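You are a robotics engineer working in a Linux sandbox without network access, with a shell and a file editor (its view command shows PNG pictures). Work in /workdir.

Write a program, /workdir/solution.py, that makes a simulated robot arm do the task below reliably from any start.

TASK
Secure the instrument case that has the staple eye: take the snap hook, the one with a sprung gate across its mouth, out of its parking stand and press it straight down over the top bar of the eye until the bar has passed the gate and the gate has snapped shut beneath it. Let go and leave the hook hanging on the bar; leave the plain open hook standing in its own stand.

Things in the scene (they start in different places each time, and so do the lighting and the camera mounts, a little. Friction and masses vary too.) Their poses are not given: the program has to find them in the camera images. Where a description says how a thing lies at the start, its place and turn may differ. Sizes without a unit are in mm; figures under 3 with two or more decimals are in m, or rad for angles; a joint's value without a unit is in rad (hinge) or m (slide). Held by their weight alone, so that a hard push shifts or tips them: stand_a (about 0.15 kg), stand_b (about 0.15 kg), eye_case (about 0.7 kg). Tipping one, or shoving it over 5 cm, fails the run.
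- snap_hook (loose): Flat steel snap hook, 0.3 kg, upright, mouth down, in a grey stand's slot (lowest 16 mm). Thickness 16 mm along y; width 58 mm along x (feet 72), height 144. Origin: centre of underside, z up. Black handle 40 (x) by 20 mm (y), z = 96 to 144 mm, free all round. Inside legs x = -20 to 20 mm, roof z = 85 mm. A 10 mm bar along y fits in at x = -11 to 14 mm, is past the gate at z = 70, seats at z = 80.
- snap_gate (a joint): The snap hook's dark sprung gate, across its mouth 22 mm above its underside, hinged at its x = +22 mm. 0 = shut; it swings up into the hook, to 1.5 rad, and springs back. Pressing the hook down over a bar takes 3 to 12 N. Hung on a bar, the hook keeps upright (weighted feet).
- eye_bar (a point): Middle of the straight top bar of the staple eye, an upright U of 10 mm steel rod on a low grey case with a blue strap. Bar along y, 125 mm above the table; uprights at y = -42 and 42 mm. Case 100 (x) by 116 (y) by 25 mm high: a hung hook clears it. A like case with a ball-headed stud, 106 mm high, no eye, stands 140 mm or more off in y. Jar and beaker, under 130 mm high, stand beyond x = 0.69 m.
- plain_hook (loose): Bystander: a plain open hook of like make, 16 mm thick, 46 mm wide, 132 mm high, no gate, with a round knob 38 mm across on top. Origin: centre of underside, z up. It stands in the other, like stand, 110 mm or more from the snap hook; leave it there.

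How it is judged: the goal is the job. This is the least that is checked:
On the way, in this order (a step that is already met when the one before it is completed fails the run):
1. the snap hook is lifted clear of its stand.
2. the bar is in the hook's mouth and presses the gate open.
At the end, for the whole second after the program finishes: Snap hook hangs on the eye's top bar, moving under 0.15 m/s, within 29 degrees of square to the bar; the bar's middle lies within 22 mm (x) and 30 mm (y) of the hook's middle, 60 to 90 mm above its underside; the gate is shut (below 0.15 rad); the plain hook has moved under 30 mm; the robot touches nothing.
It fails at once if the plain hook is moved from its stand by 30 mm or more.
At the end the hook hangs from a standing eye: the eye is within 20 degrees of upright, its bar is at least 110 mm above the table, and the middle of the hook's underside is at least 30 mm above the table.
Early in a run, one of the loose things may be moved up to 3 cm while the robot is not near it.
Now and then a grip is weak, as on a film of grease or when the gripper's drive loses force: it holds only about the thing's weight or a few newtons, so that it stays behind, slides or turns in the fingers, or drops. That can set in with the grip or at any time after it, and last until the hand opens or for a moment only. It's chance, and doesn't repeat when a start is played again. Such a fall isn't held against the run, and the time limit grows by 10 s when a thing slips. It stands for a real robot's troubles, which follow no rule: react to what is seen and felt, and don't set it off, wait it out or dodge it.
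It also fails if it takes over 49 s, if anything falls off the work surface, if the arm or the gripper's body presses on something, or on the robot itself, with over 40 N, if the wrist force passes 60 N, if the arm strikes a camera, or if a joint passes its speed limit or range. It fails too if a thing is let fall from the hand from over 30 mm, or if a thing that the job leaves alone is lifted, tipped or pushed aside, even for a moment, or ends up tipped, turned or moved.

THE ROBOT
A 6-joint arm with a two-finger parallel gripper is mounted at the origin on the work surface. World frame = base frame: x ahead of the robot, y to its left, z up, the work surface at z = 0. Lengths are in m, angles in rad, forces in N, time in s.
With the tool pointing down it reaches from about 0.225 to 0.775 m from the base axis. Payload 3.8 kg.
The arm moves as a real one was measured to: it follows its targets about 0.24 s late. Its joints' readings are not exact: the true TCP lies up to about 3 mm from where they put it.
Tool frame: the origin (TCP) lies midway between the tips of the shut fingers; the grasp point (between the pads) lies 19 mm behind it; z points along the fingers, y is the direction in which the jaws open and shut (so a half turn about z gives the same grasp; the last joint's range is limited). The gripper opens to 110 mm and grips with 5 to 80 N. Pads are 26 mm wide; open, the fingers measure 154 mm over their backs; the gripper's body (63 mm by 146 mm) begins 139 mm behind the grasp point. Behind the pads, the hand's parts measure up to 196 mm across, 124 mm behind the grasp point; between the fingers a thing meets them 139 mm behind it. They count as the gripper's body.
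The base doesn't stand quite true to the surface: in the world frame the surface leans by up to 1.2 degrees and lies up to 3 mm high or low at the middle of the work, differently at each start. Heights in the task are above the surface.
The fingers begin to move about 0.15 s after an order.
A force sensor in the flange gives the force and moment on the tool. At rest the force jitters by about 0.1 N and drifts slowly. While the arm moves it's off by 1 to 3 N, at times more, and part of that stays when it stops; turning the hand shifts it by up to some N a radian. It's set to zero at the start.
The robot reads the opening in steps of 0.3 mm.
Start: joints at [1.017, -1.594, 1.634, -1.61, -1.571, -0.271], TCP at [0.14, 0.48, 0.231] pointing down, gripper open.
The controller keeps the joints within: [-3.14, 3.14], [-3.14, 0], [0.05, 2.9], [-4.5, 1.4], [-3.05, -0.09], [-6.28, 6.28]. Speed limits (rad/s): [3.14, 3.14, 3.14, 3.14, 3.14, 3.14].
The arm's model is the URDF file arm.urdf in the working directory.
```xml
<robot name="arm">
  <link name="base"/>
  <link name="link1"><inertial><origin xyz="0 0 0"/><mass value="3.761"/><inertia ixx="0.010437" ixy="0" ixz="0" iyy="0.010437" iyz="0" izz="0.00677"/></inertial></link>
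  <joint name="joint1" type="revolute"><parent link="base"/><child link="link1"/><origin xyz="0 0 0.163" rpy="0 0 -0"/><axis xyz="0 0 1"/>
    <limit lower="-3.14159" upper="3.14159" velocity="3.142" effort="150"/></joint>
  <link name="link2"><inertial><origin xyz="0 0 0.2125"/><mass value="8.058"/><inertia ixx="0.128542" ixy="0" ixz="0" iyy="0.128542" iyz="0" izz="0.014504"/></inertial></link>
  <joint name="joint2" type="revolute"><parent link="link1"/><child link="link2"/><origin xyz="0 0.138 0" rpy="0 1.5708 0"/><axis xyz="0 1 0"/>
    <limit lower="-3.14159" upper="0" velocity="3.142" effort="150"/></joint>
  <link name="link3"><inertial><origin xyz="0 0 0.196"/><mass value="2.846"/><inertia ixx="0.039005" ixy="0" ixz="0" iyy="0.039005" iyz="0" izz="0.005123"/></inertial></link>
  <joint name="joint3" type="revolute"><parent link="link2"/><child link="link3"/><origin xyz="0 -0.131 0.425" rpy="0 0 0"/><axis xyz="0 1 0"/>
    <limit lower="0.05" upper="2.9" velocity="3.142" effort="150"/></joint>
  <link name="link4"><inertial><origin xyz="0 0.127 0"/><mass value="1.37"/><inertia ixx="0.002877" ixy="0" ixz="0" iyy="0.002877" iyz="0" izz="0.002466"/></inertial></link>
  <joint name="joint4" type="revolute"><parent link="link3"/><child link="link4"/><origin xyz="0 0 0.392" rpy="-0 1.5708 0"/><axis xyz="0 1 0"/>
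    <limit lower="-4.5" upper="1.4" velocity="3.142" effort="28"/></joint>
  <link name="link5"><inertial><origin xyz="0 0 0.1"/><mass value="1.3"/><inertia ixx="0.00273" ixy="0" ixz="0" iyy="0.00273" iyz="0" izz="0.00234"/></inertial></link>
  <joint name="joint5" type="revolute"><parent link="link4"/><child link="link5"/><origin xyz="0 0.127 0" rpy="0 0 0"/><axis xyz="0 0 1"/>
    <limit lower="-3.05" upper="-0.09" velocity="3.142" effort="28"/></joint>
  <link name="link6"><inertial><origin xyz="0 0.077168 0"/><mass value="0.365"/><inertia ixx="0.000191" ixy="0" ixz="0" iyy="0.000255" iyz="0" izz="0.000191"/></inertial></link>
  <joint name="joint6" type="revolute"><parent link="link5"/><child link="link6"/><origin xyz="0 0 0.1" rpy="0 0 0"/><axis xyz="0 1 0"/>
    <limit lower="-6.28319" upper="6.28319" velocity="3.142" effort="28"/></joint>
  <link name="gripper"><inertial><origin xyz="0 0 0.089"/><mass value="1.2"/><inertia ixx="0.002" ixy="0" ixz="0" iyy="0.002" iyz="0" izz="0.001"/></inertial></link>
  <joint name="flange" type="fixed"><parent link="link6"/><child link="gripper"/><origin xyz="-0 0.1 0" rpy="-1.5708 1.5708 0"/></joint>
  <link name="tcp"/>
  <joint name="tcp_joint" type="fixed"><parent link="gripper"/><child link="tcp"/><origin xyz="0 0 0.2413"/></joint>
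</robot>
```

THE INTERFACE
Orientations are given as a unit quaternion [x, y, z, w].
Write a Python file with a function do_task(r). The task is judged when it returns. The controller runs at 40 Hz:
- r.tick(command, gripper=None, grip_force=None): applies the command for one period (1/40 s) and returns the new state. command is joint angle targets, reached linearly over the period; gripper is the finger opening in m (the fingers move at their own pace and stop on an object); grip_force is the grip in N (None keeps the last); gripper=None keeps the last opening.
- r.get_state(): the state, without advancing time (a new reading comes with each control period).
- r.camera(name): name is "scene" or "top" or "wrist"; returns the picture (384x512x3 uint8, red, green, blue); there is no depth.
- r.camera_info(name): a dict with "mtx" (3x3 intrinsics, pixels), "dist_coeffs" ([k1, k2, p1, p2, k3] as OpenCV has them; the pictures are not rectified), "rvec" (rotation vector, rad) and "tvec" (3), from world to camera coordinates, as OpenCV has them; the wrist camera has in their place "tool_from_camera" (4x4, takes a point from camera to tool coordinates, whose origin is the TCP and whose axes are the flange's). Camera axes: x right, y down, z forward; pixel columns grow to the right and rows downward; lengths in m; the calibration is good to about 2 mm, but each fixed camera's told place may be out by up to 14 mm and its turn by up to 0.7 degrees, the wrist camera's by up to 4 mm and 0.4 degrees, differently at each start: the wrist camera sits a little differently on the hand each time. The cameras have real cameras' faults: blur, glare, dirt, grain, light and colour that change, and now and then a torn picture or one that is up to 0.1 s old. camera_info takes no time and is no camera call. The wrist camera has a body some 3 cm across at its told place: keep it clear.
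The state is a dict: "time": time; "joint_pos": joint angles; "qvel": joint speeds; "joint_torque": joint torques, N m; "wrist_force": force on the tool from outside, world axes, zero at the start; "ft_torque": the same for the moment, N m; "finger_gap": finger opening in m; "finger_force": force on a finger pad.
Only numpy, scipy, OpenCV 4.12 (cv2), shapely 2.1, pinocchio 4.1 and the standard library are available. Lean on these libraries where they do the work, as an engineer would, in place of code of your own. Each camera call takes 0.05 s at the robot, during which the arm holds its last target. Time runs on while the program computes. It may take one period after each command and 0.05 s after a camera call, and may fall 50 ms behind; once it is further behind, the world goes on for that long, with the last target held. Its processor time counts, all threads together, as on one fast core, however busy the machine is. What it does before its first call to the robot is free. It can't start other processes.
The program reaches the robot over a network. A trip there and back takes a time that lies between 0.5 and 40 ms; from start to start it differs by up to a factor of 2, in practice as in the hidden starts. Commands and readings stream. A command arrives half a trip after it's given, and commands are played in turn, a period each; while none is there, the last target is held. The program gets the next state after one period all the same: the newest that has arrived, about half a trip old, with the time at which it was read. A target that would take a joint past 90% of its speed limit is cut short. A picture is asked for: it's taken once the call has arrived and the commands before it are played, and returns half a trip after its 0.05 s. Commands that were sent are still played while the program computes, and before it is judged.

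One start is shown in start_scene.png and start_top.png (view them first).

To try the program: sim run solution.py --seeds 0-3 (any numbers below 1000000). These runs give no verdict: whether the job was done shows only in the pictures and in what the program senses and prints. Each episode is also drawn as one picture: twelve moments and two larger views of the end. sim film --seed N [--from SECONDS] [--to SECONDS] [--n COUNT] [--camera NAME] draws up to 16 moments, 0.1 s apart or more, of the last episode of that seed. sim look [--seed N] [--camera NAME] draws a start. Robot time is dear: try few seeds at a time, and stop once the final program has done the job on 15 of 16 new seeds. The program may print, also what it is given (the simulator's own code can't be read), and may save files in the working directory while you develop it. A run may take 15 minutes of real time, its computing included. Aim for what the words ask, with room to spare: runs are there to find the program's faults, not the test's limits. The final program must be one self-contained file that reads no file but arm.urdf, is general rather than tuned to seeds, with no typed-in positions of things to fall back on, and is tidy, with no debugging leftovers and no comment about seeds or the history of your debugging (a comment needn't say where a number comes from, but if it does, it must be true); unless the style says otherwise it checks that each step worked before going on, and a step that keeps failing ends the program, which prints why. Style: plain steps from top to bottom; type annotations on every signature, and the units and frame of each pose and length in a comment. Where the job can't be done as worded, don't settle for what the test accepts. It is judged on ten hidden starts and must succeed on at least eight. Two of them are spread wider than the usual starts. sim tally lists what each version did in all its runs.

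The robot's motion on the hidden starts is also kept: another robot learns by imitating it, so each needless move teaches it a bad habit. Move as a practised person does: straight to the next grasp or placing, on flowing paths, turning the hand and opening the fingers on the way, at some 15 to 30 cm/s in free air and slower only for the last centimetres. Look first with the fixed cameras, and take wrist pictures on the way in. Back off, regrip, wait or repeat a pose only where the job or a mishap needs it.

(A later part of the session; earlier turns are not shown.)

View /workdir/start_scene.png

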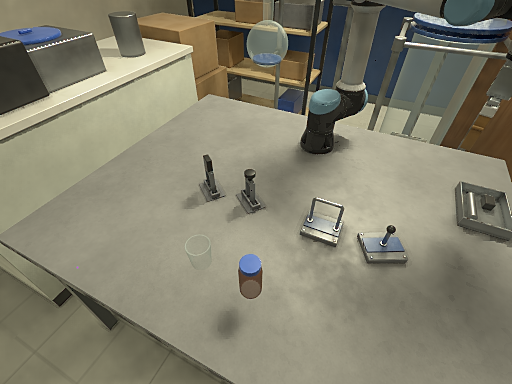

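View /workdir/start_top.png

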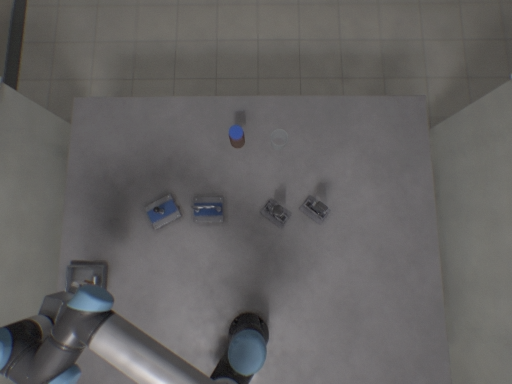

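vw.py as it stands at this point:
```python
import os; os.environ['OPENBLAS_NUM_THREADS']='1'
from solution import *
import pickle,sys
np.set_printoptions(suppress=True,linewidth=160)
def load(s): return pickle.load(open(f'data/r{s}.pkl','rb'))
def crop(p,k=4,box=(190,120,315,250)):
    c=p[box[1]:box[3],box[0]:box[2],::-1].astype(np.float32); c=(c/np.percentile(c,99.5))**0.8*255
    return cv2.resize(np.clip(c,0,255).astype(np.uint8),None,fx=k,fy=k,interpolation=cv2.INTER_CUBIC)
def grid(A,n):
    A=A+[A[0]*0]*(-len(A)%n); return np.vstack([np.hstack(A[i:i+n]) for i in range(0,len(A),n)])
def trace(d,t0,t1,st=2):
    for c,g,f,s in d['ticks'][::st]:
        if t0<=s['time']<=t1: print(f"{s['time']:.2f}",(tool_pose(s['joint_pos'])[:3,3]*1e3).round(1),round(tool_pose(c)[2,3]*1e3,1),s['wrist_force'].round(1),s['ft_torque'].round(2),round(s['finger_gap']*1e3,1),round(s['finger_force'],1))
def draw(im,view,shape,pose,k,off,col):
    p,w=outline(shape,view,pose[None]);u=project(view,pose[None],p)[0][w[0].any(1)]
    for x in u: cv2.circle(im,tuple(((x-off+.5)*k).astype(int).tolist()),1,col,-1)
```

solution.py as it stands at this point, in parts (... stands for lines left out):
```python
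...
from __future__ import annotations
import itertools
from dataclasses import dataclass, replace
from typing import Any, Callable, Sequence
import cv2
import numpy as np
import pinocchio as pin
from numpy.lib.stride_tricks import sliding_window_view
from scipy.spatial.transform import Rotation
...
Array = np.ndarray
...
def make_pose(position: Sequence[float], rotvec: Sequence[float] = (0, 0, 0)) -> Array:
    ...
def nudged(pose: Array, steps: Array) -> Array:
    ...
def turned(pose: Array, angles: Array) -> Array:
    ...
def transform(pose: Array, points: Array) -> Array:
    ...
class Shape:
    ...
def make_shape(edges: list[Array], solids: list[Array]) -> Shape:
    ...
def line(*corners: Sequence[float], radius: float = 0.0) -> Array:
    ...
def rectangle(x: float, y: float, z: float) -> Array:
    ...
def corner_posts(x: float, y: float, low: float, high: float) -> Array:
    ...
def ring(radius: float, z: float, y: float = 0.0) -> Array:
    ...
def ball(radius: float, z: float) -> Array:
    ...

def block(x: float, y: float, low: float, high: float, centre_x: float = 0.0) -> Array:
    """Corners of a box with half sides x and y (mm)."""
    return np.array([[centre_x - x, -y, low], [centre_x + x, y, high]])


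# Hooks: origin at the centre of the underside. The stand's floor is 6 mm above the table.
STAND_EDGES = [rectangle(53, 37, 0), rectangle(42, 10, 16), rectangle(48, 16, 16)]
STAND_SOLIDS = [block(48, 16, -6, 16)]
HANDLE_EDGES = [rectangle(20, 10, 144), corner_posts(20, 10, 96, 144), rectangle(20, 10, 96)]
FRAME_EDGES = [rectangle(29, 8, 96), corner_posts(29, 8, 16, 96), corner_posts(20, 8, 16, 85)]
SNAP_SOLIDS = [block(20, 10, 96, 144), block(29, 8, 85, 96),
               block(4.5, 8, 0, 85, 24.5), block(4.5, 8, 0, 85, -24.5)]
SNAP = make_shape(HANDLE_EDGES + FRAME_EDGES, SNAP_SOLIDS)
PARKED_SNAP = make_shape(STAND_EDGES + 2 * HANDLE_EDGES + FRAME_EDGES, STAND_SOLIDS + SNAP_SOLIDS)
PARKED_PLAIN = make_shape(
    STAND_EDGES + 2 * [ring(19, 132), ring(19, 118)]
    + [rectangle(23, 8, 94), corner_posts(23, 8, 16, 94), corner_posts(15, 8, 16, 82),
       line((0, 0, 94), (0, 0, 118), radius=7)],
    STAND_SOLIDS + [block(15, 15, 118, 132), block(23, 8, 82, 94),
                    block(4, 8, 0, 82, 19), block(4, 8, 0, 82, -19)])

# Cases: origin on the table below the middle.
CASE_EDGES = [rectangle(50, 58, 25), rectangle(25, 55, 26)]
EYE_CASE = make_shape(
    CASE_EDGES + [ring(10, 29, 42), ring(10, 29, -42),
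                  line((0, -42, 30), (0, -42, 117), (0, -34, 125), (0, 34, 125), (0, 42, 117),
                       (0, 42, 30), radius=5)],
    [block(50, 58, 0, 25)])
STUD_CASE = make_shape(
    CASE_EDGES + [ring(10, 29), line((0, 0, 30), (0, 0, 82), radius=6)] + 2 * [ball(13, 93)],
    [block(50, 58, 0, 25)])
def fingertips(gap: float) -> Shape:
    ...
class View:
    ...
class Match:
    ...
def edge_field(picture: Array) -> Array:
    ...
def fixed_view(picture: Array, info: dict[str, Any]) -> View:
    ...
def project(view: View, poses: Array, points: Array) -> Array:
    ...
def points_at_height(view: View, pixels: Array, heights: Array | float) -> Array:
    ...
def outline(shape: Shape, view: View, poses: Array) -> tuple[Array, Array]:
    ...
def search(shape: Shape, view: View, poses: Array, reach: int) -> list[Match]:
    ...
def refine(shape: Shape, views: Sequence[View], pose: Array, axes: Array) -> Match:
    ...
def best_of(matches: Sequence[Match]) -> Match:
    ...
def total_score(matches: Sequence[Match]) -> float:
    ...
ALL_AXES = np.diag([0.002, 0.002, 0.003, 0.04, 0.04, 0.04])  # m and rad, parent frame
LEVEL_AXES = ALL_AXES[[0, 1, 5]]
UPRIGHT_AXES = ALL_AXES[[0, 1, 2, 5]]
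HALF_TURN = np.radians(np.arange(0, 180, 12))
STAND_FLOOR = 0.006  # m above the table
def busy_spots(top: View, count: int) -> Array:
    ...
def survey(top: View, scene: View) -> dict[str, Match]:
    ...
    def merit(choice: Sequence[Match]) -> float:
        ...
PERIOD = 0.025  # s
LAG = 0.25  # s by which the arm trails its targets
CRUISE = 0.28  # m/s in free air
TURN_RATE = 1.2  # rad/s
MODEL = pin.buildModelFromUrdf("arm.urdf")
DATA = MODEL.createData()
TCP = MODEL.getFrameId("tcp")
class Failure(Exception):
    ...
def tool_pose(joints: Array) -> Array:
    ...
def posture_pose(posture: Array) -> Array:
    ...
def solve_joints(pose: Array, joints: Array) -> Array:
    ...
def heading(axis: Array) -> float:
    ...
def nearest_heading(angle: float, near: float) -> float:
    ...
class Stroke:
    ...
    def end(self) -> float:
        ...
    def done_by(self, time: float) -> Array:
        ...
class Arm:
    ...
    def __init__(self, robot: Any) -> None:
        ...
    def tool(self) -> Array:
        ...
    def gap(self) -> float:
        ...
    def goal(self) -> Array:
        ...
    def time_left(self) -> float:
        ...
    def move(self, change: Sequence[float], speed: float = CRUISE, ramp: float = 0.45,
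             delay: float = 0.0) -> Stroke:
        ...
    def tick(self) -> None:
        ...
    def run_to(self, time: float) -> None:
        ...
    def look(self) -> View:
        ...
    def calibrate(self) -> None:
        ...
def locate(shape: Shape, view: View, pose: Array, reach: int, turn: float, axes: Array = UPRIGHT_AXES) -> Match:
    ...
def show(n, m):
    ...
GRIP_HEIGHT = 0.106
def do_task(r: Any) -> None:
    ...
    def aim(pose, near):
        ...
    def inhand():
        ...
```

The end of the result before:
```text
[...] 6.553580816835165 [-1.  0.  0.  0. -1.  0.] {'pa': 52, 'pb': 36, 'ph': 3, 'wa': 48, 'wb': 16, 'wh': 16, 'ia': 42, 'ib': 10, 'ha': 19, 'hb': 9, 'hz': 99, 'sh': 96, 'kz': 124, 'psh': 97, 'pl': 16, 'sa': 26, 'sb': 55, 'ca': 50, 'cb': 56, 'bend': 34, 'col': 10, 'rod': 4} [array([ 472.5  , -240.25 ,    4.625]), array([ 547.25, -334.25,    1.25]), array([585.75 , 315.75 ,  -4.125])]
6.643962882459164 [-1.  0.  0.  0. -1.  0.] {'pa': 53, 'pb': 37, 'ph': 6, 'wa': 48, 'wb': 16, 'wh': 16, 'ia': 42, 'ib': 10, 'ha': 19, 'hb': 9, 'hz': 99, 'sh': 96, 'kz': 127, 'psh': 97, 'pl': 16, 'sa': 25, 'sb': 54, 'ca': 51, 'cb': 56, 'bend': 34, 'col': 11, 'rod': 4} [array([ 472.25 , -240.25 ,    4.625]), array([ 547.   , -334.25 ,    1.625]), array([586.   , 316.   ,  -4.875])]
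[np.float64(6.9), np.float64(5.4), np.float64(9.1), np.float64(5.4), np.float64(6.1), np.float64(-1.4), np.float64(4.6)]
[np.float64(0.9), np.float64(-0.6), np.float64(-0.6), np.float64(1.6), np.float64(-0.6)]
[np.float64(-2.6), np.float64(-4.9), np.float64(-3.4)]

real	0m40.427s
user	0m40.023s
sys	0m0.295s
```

```bash
cd /workdir; python - <<'E'
s=open('p_vision.py').read()
a=s.index('STAND_EDGES =');b=s.index('# Cases')
s=s[:a]+'''STAND_EDGES = [rectangle(51, 35, 0), rectangle(42, 10, 16), rectangle(48, 16, 16)]
STAND_SOLIDS = [block(48, 16, -6, 16)]
HANDLE_EDGES = [rectangle(19.3, 9.3, 144), corner_posts(19.3, 9.3, 97, 144), rectangle(19.3, 9.3, 97)]
FRAME_EDGES = [rectangle(29, 8, 96), corner_posts(29, 8, 16, 96), corner_posts(20, 8, 16, 85)]
GATE_EDGES = [line((-20, y, 24), (20, y, 24)) for y in (-6, 6)]
FOOT_EDGES = [line((24 * s, y, 0), (36 * s, y, 0), (29 * s, y, 16)) for s in (-1, 1) for y in (-8, 8)]
SNAP_SOLIDS = [block(19.3, 9.3, 96, 144), block(29, 8, 85, 96),
               block(4.5, 8, 0, 85, 24.5), block(4.5, 8, 0, 85, -24.5)]
SNAP = make_shape(HANDLE_EDGES + FRAME_EDGES + GATE_EDGES + FOOT_EDGES, SNAP_SOLIDS)
PARKED_SNAP = make_shape(STAND_EDGES + 2 * HANDLE_EDGES + FRAME_EDGES, STAND_SOLIDS + SNAP_SOLIDS)
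PARKED_PLAIN = make_shape(
    STAND_EDGES + 2 * [ring(19, 132), ring(19, 120)]
    + [rectangle(23, 8, 96), corner_posts(23, 8, 16, 96), corner_posts(16, 8, 16, 84),
       line((0, 0, 96), (0, 0, 120), radius=7)],
    STAND_SOLIDS + [block(15, 15, 120, 132), block(23, 8, 84, 96),
                    block(3.5, 8, 0, 84, 19.5), block(3.5, 8, 0, 84, -19.5)])

'''+s[b:]
s=s.replace("rectangle(50, 58, 25), rectangle(25, 55, 26)","rectangle(49, 57, 25), rectangle(24.5, 55, 26)").replace("(0, 42, 30), radius=5)],\n    [block(50, 58, 0, 25)]","(0, 42, 30), radius=4.5)],\n    [block(49, 57, 0, 25)]").replace("block(50, 58, 0, 25)","block(49, 57, 0, 25)")
open('p_vision.py','w').write(s)
E
cat p_vision.py p_task.py > solution.py; python t1.py | cut -c1-150
cat > t4.py <<'E'
from vw import *
A=[]
for s,h,e in ((2,(.496,-.254,38),(.617,.36,11)),(3,(.506,-.207,66),(.582,.147,-1))):
    d=load(s);K=np.array(d['info']['wrist']['mtx']);TC=np.array(d['info']['wrist']['tool_from_camera'])
    v=View(K,TC,edge_field(d['pics'][2][1]));sh=fingertips(.1105);m=refine(sh,[v],search(sh,v,np.eye(4)[None],7)[0].pose,ALL_AXES[:2]);MT=np.linalg.inv(m.pose)@TC
    for i,p in enumerate(d['pics'][3:11]):
        T=tool_pose((p[2]['joint_pos']+p[3]['joint_pos'])/2);v=View(K,T@MT,edge_field(p[1]));im=crop(p[1])
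        if i<3: sh=PARKED_SNAP;m=locate(sh,v,make_pose([*h[:2],.006],[0,0,np.radians(h[2])]),12,.1);show('hook',m);draw(im,v,sh,m.pose,4,np.array([190,120]),(0,0,255))
        if i>4: sh=EYE_CASE;m=locate(sh,v,make_pose([*e[:2],.0],[0,0,np.radians(e[2])]),12,.1);show('eye',m);draw(im,v,sh,m.pose,4,np.array([190,120]),(0,0,255))
        if i>=3:
            v=replace(v,camera=MT);H=np.array([[0,1,0,0],[1,0,0,0],[0,0,-1,.103],[0,0,0,1.]]);m=refine(SNAP,[v],H,ALL_AXES[[0,1,2,4]]);show('   held',m);draw(im,v,SNAP,m.pose,4,np.array([190,120]),(0,255,0))
        A.append(im)
cv2.imwrite('m1.png',grid(A,4))
E
python t4.py
```

View /workdir/m1.png

```text
0 0.57  snap 0.61,-0.24, 37 0.40/0.22 | plain 0.51,-0.11, 69 0.31/0.29 | eye 0.52,+0.04,  2 0.34/0.26 | stud 0.44,+0.31, 35 0.37/0.25 | [ 1.9 -1.5  0.
1 0.71  snap 0.48,-0.23, 66 0.31/0.20 | plain 0.55,-0.32,166 0.20/0.23 | eye 0.56,+0.33, 27 0.46/0.00 | stud 0.49,+0.05, 24 0.42/0.35 | [1. 2. 0.] 0.7
2 0.77  snap 0.51,-0.24, 42 0.34/0.26 | plain 0.53,-0.09, 29 0.33/0.26 | eye 0.61,+0.36, 12 0.43/0.33 | stud 0.54,+0.07, -2 0.49/0.36 | [ 2.4 -1.5  0.
3 0.68  snap 0.51,-0.20, 63 0.36/0.23 | plain 0.46,-0.37, 43 0.36/0.33 | eye 0.57,+0.15,  0 0.43/0.30 | stud 0.56,+0.31, 45 0.44/0.00 | [-0.5 -1.   0.
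4 0.73  snap 0.55,-0.39, 38 0.41/0.28 | plain 0.51,-0.11, 34 0.37/0.31 | eye 0.62,+0.24, 24 0.46/0.35 | stud 0.57,+0.04, 28 0.48/0.35 | [-1.9 -1.   0.
5 0.69  snap 0.40,-0.22, 39 0.39/0.00 | plain 0.53,-0.28, 34 0.36/0.25 | eye 0.49,+0.17, 20 0.39/0.27 | stud 0.46,+0.36, 25 0.41/0.00 | [-3.4 -1.5  0.
6 0.78  snap 0.61,-0.37, 42 0.38/0.22 | plain 0.61,-0.14, 60 0.39/0.27 | eye 0.55,+0.18, 21 0.43/0.22 | stud 0.48,+0.01, 33 0.35/0.29 | [-0. -2.  0.] 
7 0.75  snap 0.39,-0.16, 46 0.40/0.24 | plain 0.53,-0.28, 74 0.37/0.30 | eye 0.54,+0.19,  9 0.45/0.25 | stud 0.45,+0.34, -1 0.47/0.34 | [-0.5 -0.   0.
8 0.73  snap 0.54,-0.21, 54 0.35/0.23 | plain 0.70,-0.10, 51 0.33/0.27 | eye 0.63,+0.15, 31 0.46/0.00 | stud 0.44,+0.28,  2 0.43/0.35 | [0.  0.5 0. ] 
9 0.78  snap 0.45,-0.16, 49 0.35/0.20 | plain 0.54,-0.32, 71 0.32/0.24 | eye 0.58,+0.40, 10 0.40/0.30 | stud 0.52,+0.06, 38 0.44/0.29 | [-0.5 -2.5  0.
10 0.73  snap 0.60,-0.26, 55 0.41/0.00 | plain 0.52,-0.18, 55 0.36/0.29 | eye 0.51,+0.22,  8 0.40/0.00 | stud 0.58,+0.06, 17 0.42/0.27 | [1.4 2.  0. ]
11 0.73  snap 0.38,-0.23, 21 0.38/0.28 | plain 0.49,-0.11, 42 0.39/0.28 | eye 0.35,+0.23, 33 0.41/0.28 | stud 0.48,+0.07, -4 0.43/0.29 | [ 1.9 -2.5  0
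12 0.73  snap 0.45,-0.22, 39 0.35/0.20 | plain 0.51,-0.33, 29 0.34/0.25 | eye 0.66,+0.14, 21 0.44/0.31 | stud 0.59,+0.33,  2 0.46/0.35 | [-1.4 -0.   0
13 0.78  snap 0.41,-0.20, 46 0.37/0.23 | plain 0.56,-0.32, 31 0.38/0.27 | eye 0.50,+0.11,  9 0.42/0.27 | stud 0.58,+0.37, 38 0.41/0.27 | [-0.5 -3.   0
14 0.72  snap 0.60,-0.06, 59 0.35/0.21 | plain 0.56,-0.31, 79 0.35/0.28 | eye 0.45,+0.05, 15 0.43/0.00 | stud 0.58,+0.31,  5 0.43/0.30 | [ 1.  -1.5  0
15 0.76  snap 0.47,-0.40, 10 0.36/0.24 | plain 0.48,-0.12, 41 0.35/0.33 | eye 0.55,+0.28, 12 0.41/0.00 | stud 0.44,+0.11, 23 0.45/0.00 | [-0.5  3.   0
16 0.74  snap 0.62,-0.04, 61 0.34/0.23 | plain 0.56,-0.31, 72 0.33/0.29 | eye 0.44,-0.01, 35 0.43/0.00 | stud 0.49,+0.32,167 0.39/0.29 | [1.9 0.  0. ]
17 0.76  snap 0.50,-0.31, 46 0.44/0.27 | plain 0.47,-0.11, 58 0.38/0.31 | eye 0.55,+0.09,  7 0.45/0.31 | stud 0.53,+0.28, 21 0.45/0.31 | [-2.4 -0.   0
18 0.76  snap 0.49,-0.06, 18 0.39/0.32 | plain 0.48,-0.33, 35 0.34/0.29 | eye 0.41,+0.25,  7 0.47/0.00 | stud 0.55,+0.12, 23 0.45/0.33 | [ 1.9 -1.5  0
19 0.79  snap 0.56,-0.12, 15 0.39/0.27 | plain 0.47,-0.32, 58 0.40/0.30 | eye 0.53,+0.32,  3 0.41/0.31 | stud 0.50,+0.07, 21 0.44/0.29 | [0.  1.5 0. ]
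hook [ 500.6 -261.1   -3. ] [36.9  0.   0. ] 0.4
hook [ 496.5 -254.     0.8] [37.4  0.   0. ] 0.39
hook [ 494.1 -252.6    4.5] [38.6  0.   0. ] 0.41
   held [  3.5  -0.5 108.2] [-90.   0. 180.] 0.38
   held [  2.   -0.5 109.8] [-90.    1.1 180. ] 0.41
eye [619.1 367.2  -3.8] [10.4  0.   0. ] 0.5
   held [  0.5  -0.5 106.8] [-90.    1.1 180. ] 0.42
eye [617.  362.   10.5] [10.4  0.   0. ] 0.37
   held [  3.   -0.5 106.8] [-90.   0. 180.] 0.41
eye [616.  360.1   0.7] [10.4  0.   0. ] 0.38
   held [  2.5   0.  108.2] [-90.    0.6 180. ] 0.43
hook [ 510.4 -212.2   -3. ] [65.4  0.   0. ] 0.43
hook [ 502.7 -205.5    0. ] [65.4  0.   0. ] 0.42
hook [ 504.1 -204.2   -9. ] [66.6  0.   0. ] 0.44
   held [ -1.5   0.  101.5] [-90.    1.7 180. ] 0.49
   held [ 0.   0.5 95.5] [-90.   -0.6 180. ] 0.61
eye [586.9 145.2  -8.3] [-1.6  0.   0. ] 0.5
   held [  0.    0.5 106. ] [-90.   0. 180.] 0.47
eye [582.  144.4 -18. ] [-1.  0.  0.] 0.38
   held [  1.    0.  100.7] [-90.   -1.1 180. ] 0.48
eye [582.1 150.8  -9. ] [0.1 0.  0. ] 0.33
   held [  1.    0.  100.7] [-90.   -1.1 180. ] 0.49
```

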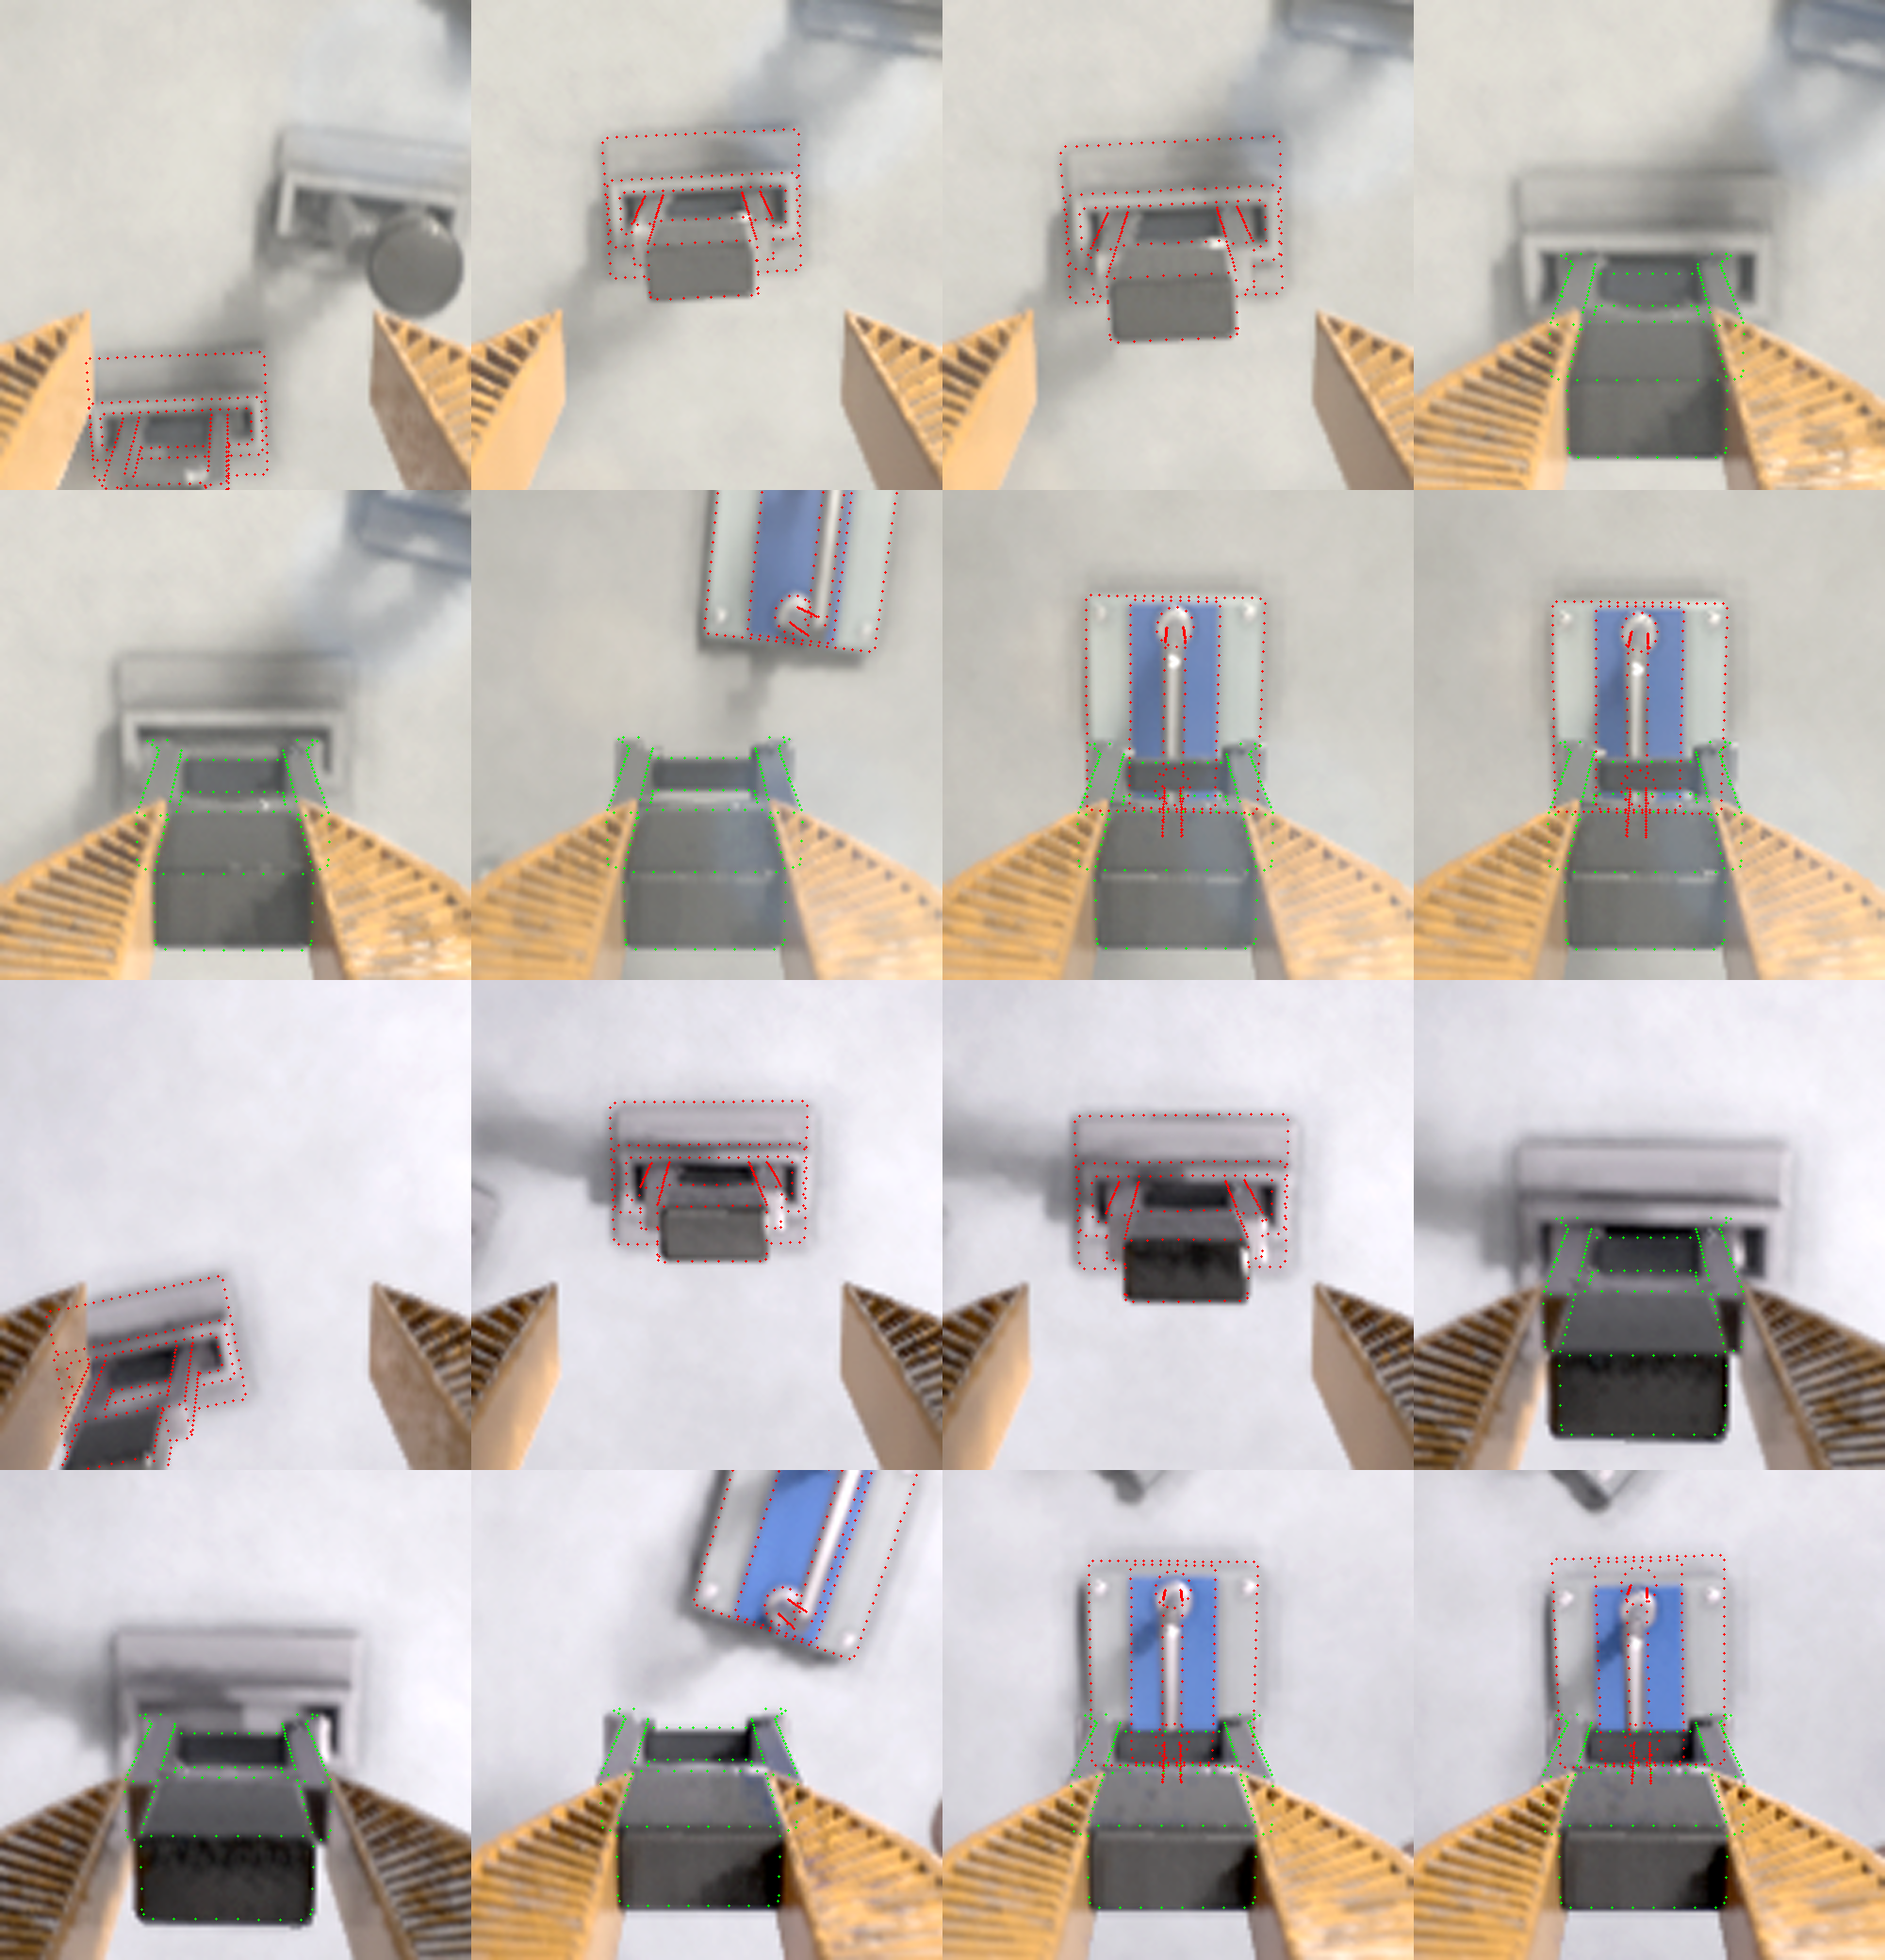

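```bash
cd /workdir; python -c "
from vw import *
d=load(2);trace(d,5.1,7,4);trace(d,11.3,13,2)
cv2.imwrite('m1.png',cv2.resize(d['pics'][8][1][...,::-1],None,fx=2,fy=2))"
```

View /workdir/m1.png

```text
5.12 [ 497.1 -255.4  126.5] 103.1 [ 0.2  0.8 -0.2] [ 0.01 -0.01 -0.03] 79.9 0.0
5.22 [ 496.7 -254.8  115.9] 100.8 [ 0.1  1.4 -0.6] [ 0.01  0.01 -0.02] 79.9 0.0
5.33 [ 496.3 -254.3  108.3] 100.8 [0.2 1.3 0. ] [ 0.01 -0.01 -0.02] 79.9 0.0
5.42 [ 496.1 -254.1  104.3] 100.7 [-0.1  2.3  0.2] [-0.03 -0.01 -0.03] 79.9 0.0
5.53 [ 496.  -254.   102.3] 100.7 [-0.8  1.8 -0.2] [ 0.   -0.02 -0.03] 54.1 0.0
5.62 [ 496.2 -254.1  101.8] 100.7 [-1.4  1.5  7.6] [0.21 0.34 0.01] 38.1 40.0
5.72 [ 496.3 -254.2  101.7] 100.7 [-2.1  1.7 10.6] [0.31 0.61 0.03] 38.1 40.0
5.83 [ 496.3 -254.3  101.7] 100.7 [-2.3  1.5 11.9] [0.3  0.66 0.04] 38.1 40.0
5.92 [ 496.3 -254.3  101.7] 100.7 [-3.2  1.5 12.4] [0.31 0.7  0.03] 38.1 40.0
6.03 [ 496.3 -254.3  101.7] 100.7 [-2.5  1.7 12.4] [0.31 0.71 0.05] 38.1 40.0
6.18 [ 496.3 -254.4  101.7] 100.9 [-2.8  1.8 12.4] [0.3  0.71 0.03] 38.1 40.0
6.28 [ 496.3 -254.3  101.7] 103.8 [-2.4  1.6 10.7] [0.29 0.61 0.03] 38.1 40.0
6.38 [ 496.1 -253.9  102.1] 113.0 [ 0.6  1.7 -3.3] [ 0.09 -0.26 -0.02] 38.1 40.0
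6.48 [ 495.7 -253.6  105.4] 129.2 [-0.3  1.7 -5.1] [ 0.03 -0.03 -0.03] 37.8 40.0
6.58 [ 495.7 -253.7  114.2] 150.2 [ 0.4  1.5 -5.6] [ 0.03 -0.05 -0.02] 37.8 40.0
6.68 [ 495.9 -253.9  128.4] 172.2 [ 0.   1.6 -6. ] [ 0.02 -0.02 -0.02] 37.8 40.0
6.83 [ 496.4 -254.3  156. ] 194.2 [ 0.4  1.3 -2.7] [ 0.   -0.06 -0.01] 37.8 40.0
6.93 [ 496.3 -254.2  172.7] 216.2 [ 0.   2.  -3.7] [ 0.04 -0.01 -0.03] 37.8 40.0
11.33 [616.1 358.4 238.7] 225.5 [-0.1  0.1 -3.9] [ 0.03 -0.02  0.02] 37.8 40.0
11.38 [616.1 358.4 235.7] 222.5 [-0.  -0.1 -3.7] [ 0.01 -0.01  0.  ] 37.8 40.0
11.43 [616.1 358.4 232.7] 219.5 [ 0.1  0.9 -3.4] [0.04 0.01 0.01] 37.8 40.0
11.48 [616.1 358.3 229.8] 216.5 [ 0.6  0.2 -3.6] [0.02 0.   0.  ] 37.8 40.0
11.53 [616.1 358.3 226.8] 213.5 [ 0.3  0.8 -3.8] [ 0.02 -0.01 -0.01] 37.8 40.0
11.58 [616.1 358.3 223.8] 210.5 [ 0.8  0.8 -4.7] [ 0.01 -0.01 -0.02] 37.8 40.0
11.63 [616.1 358.3 220.8] 207.5 [ 0.2  1.  -3.8] [ 0.03 -0.01  0.01] 37.8 40.0
11.68 [616.1 358.3 217.8] 204.5 [ 0.4  0.1 -3.6] [0.02 0.01 0.01] 37.8 40.0
11.73 [616.1 358.3 214.8] 201.5 [ 0.4  1.2 -2.7] [ 0.01  0.03 -0.02] 37.8 40.0
11.78 [616.2 358.4 212. ] 198.5 [0.7 0.3 0.1] [ 0.01  0.11 -0.01] 37.8 40.0
11.83 [616.2 358.4 209.1] 195.5 [0.6 0.6 0.3] [ 0.03 -0.08 -0.03] 37.8 40.0
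11.88 [616.3 358.4 206.2] 192.5 [1.1 0.2 0.4] [ 0.08 -0.28 -0.01] 37.8 40.0
11.93 [616.4 358.4 203.3] 189.5 [1.5 1.2 1.3] [ 0.11 -0.49 -0.02] 37.8 40.0
11.98 [616.5 358.4 200.4] 186.5 [1.6 1.4 1.6] [ 0.16 -0.72 -0.02] 37.8 40.0
12.03 [616.6 358.4 197.5] 183.5 [3.3 0.5 0.8] [ 0.2  -0.92 -0.01] 37.8 40.0
12.08 [616.6 358.4 194.5] 180.5 [3.  1.2 0.1] [ 0.24 -1.04 -0.  ] 37.8 40.0
12.13 [616.7 358.4 191.5] 177.5 [ 3.1  1.7 -0.2] [ 0.24 -1.12 -0.01] 37.8 40.0
12.18 [616.6 358.4 188.5] 174.5 [3.5 1.7 0.5] [ 0.21 -1.01  0.01] 37.8 40.0
12.23 [616.6 358.4 185.4] 171.5 [3.5 0.8 0. ] [ 0.19 -0.86 -0.  ] 37.8 40.0
12.28 [616.5 358.4 182.3] 168.5 [ 2.4  0.7 -0.1] [ 0.17 -0.74  0.01] 37.8 40.0
12.33 [616.5 358.4 179.3] 165.5 [ 4.   1.3 -2.2] [ 0.28 -1.16 -0.02] 37.8 40.0
12.38 [616.1 358.3 176. ] 162.5 [-3.7 -0.5 -4. ] [-0.27  0.99 -0.01] 37.8 40.0
12.43 [616.  358.3 172.8] 159.5 [-0.1  0.3 -3.6] [0.01 0.   0.  ] 37.8 40.0
12.48 [616.  358.3 169.8] 156.5 [ 0.2 -0.  -4.2] [ 0.02  0.07 -0.  ] 37.8 40.0
12.53 [616.  358.3 166.8] 153.5 [-0.2  0.4 -3.3] [0.   0.07 0.  ] 37.8 40.0
12.58 [616.  358.3 163.8] 150.5 [-0.1 -0.1 -4.1] [ 0.02  0.07 -0.01] 37.8 40.0
12.63 [616.  358.3 160.8] 147.5 [-0.3 -0.4 -2.9] [0.02 0.06 0.  ] 37.8 40.0
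12.68 [616.  358.3 157.8] 144.5 [-0.1  0.5 -2.5] [ 0.02  0.07 -0.01] 37.8 40.0
12.73 [616.  358.3 154.8] 141.5 [ 0.5  0.5 -0.5] [-0.05  0.21 -0.01] 37.8 40.0
12.78 [616.3 358.4 153.2] 138.5 [-9.4 -2.4 33.4] [-1.44  4.05  0.02] 38.1 40.2
12.83 [616.7 358.6 152.3] 135.5 [-13.5  -4.7  49.9] [-2.07  5.35  0.02] 38.5 40.4
12.88 [617.3 358.9 151.1] 132.6 [-11.3  -3.3  57.1] [-1.81  5.01 -0.  ] 38.8 40.4
12.93 [617.9 359.1 149.4] 130.0 [-11.8  -4.2  62.3] [-1.65  5.26  0.02] 39.4 40.5
```

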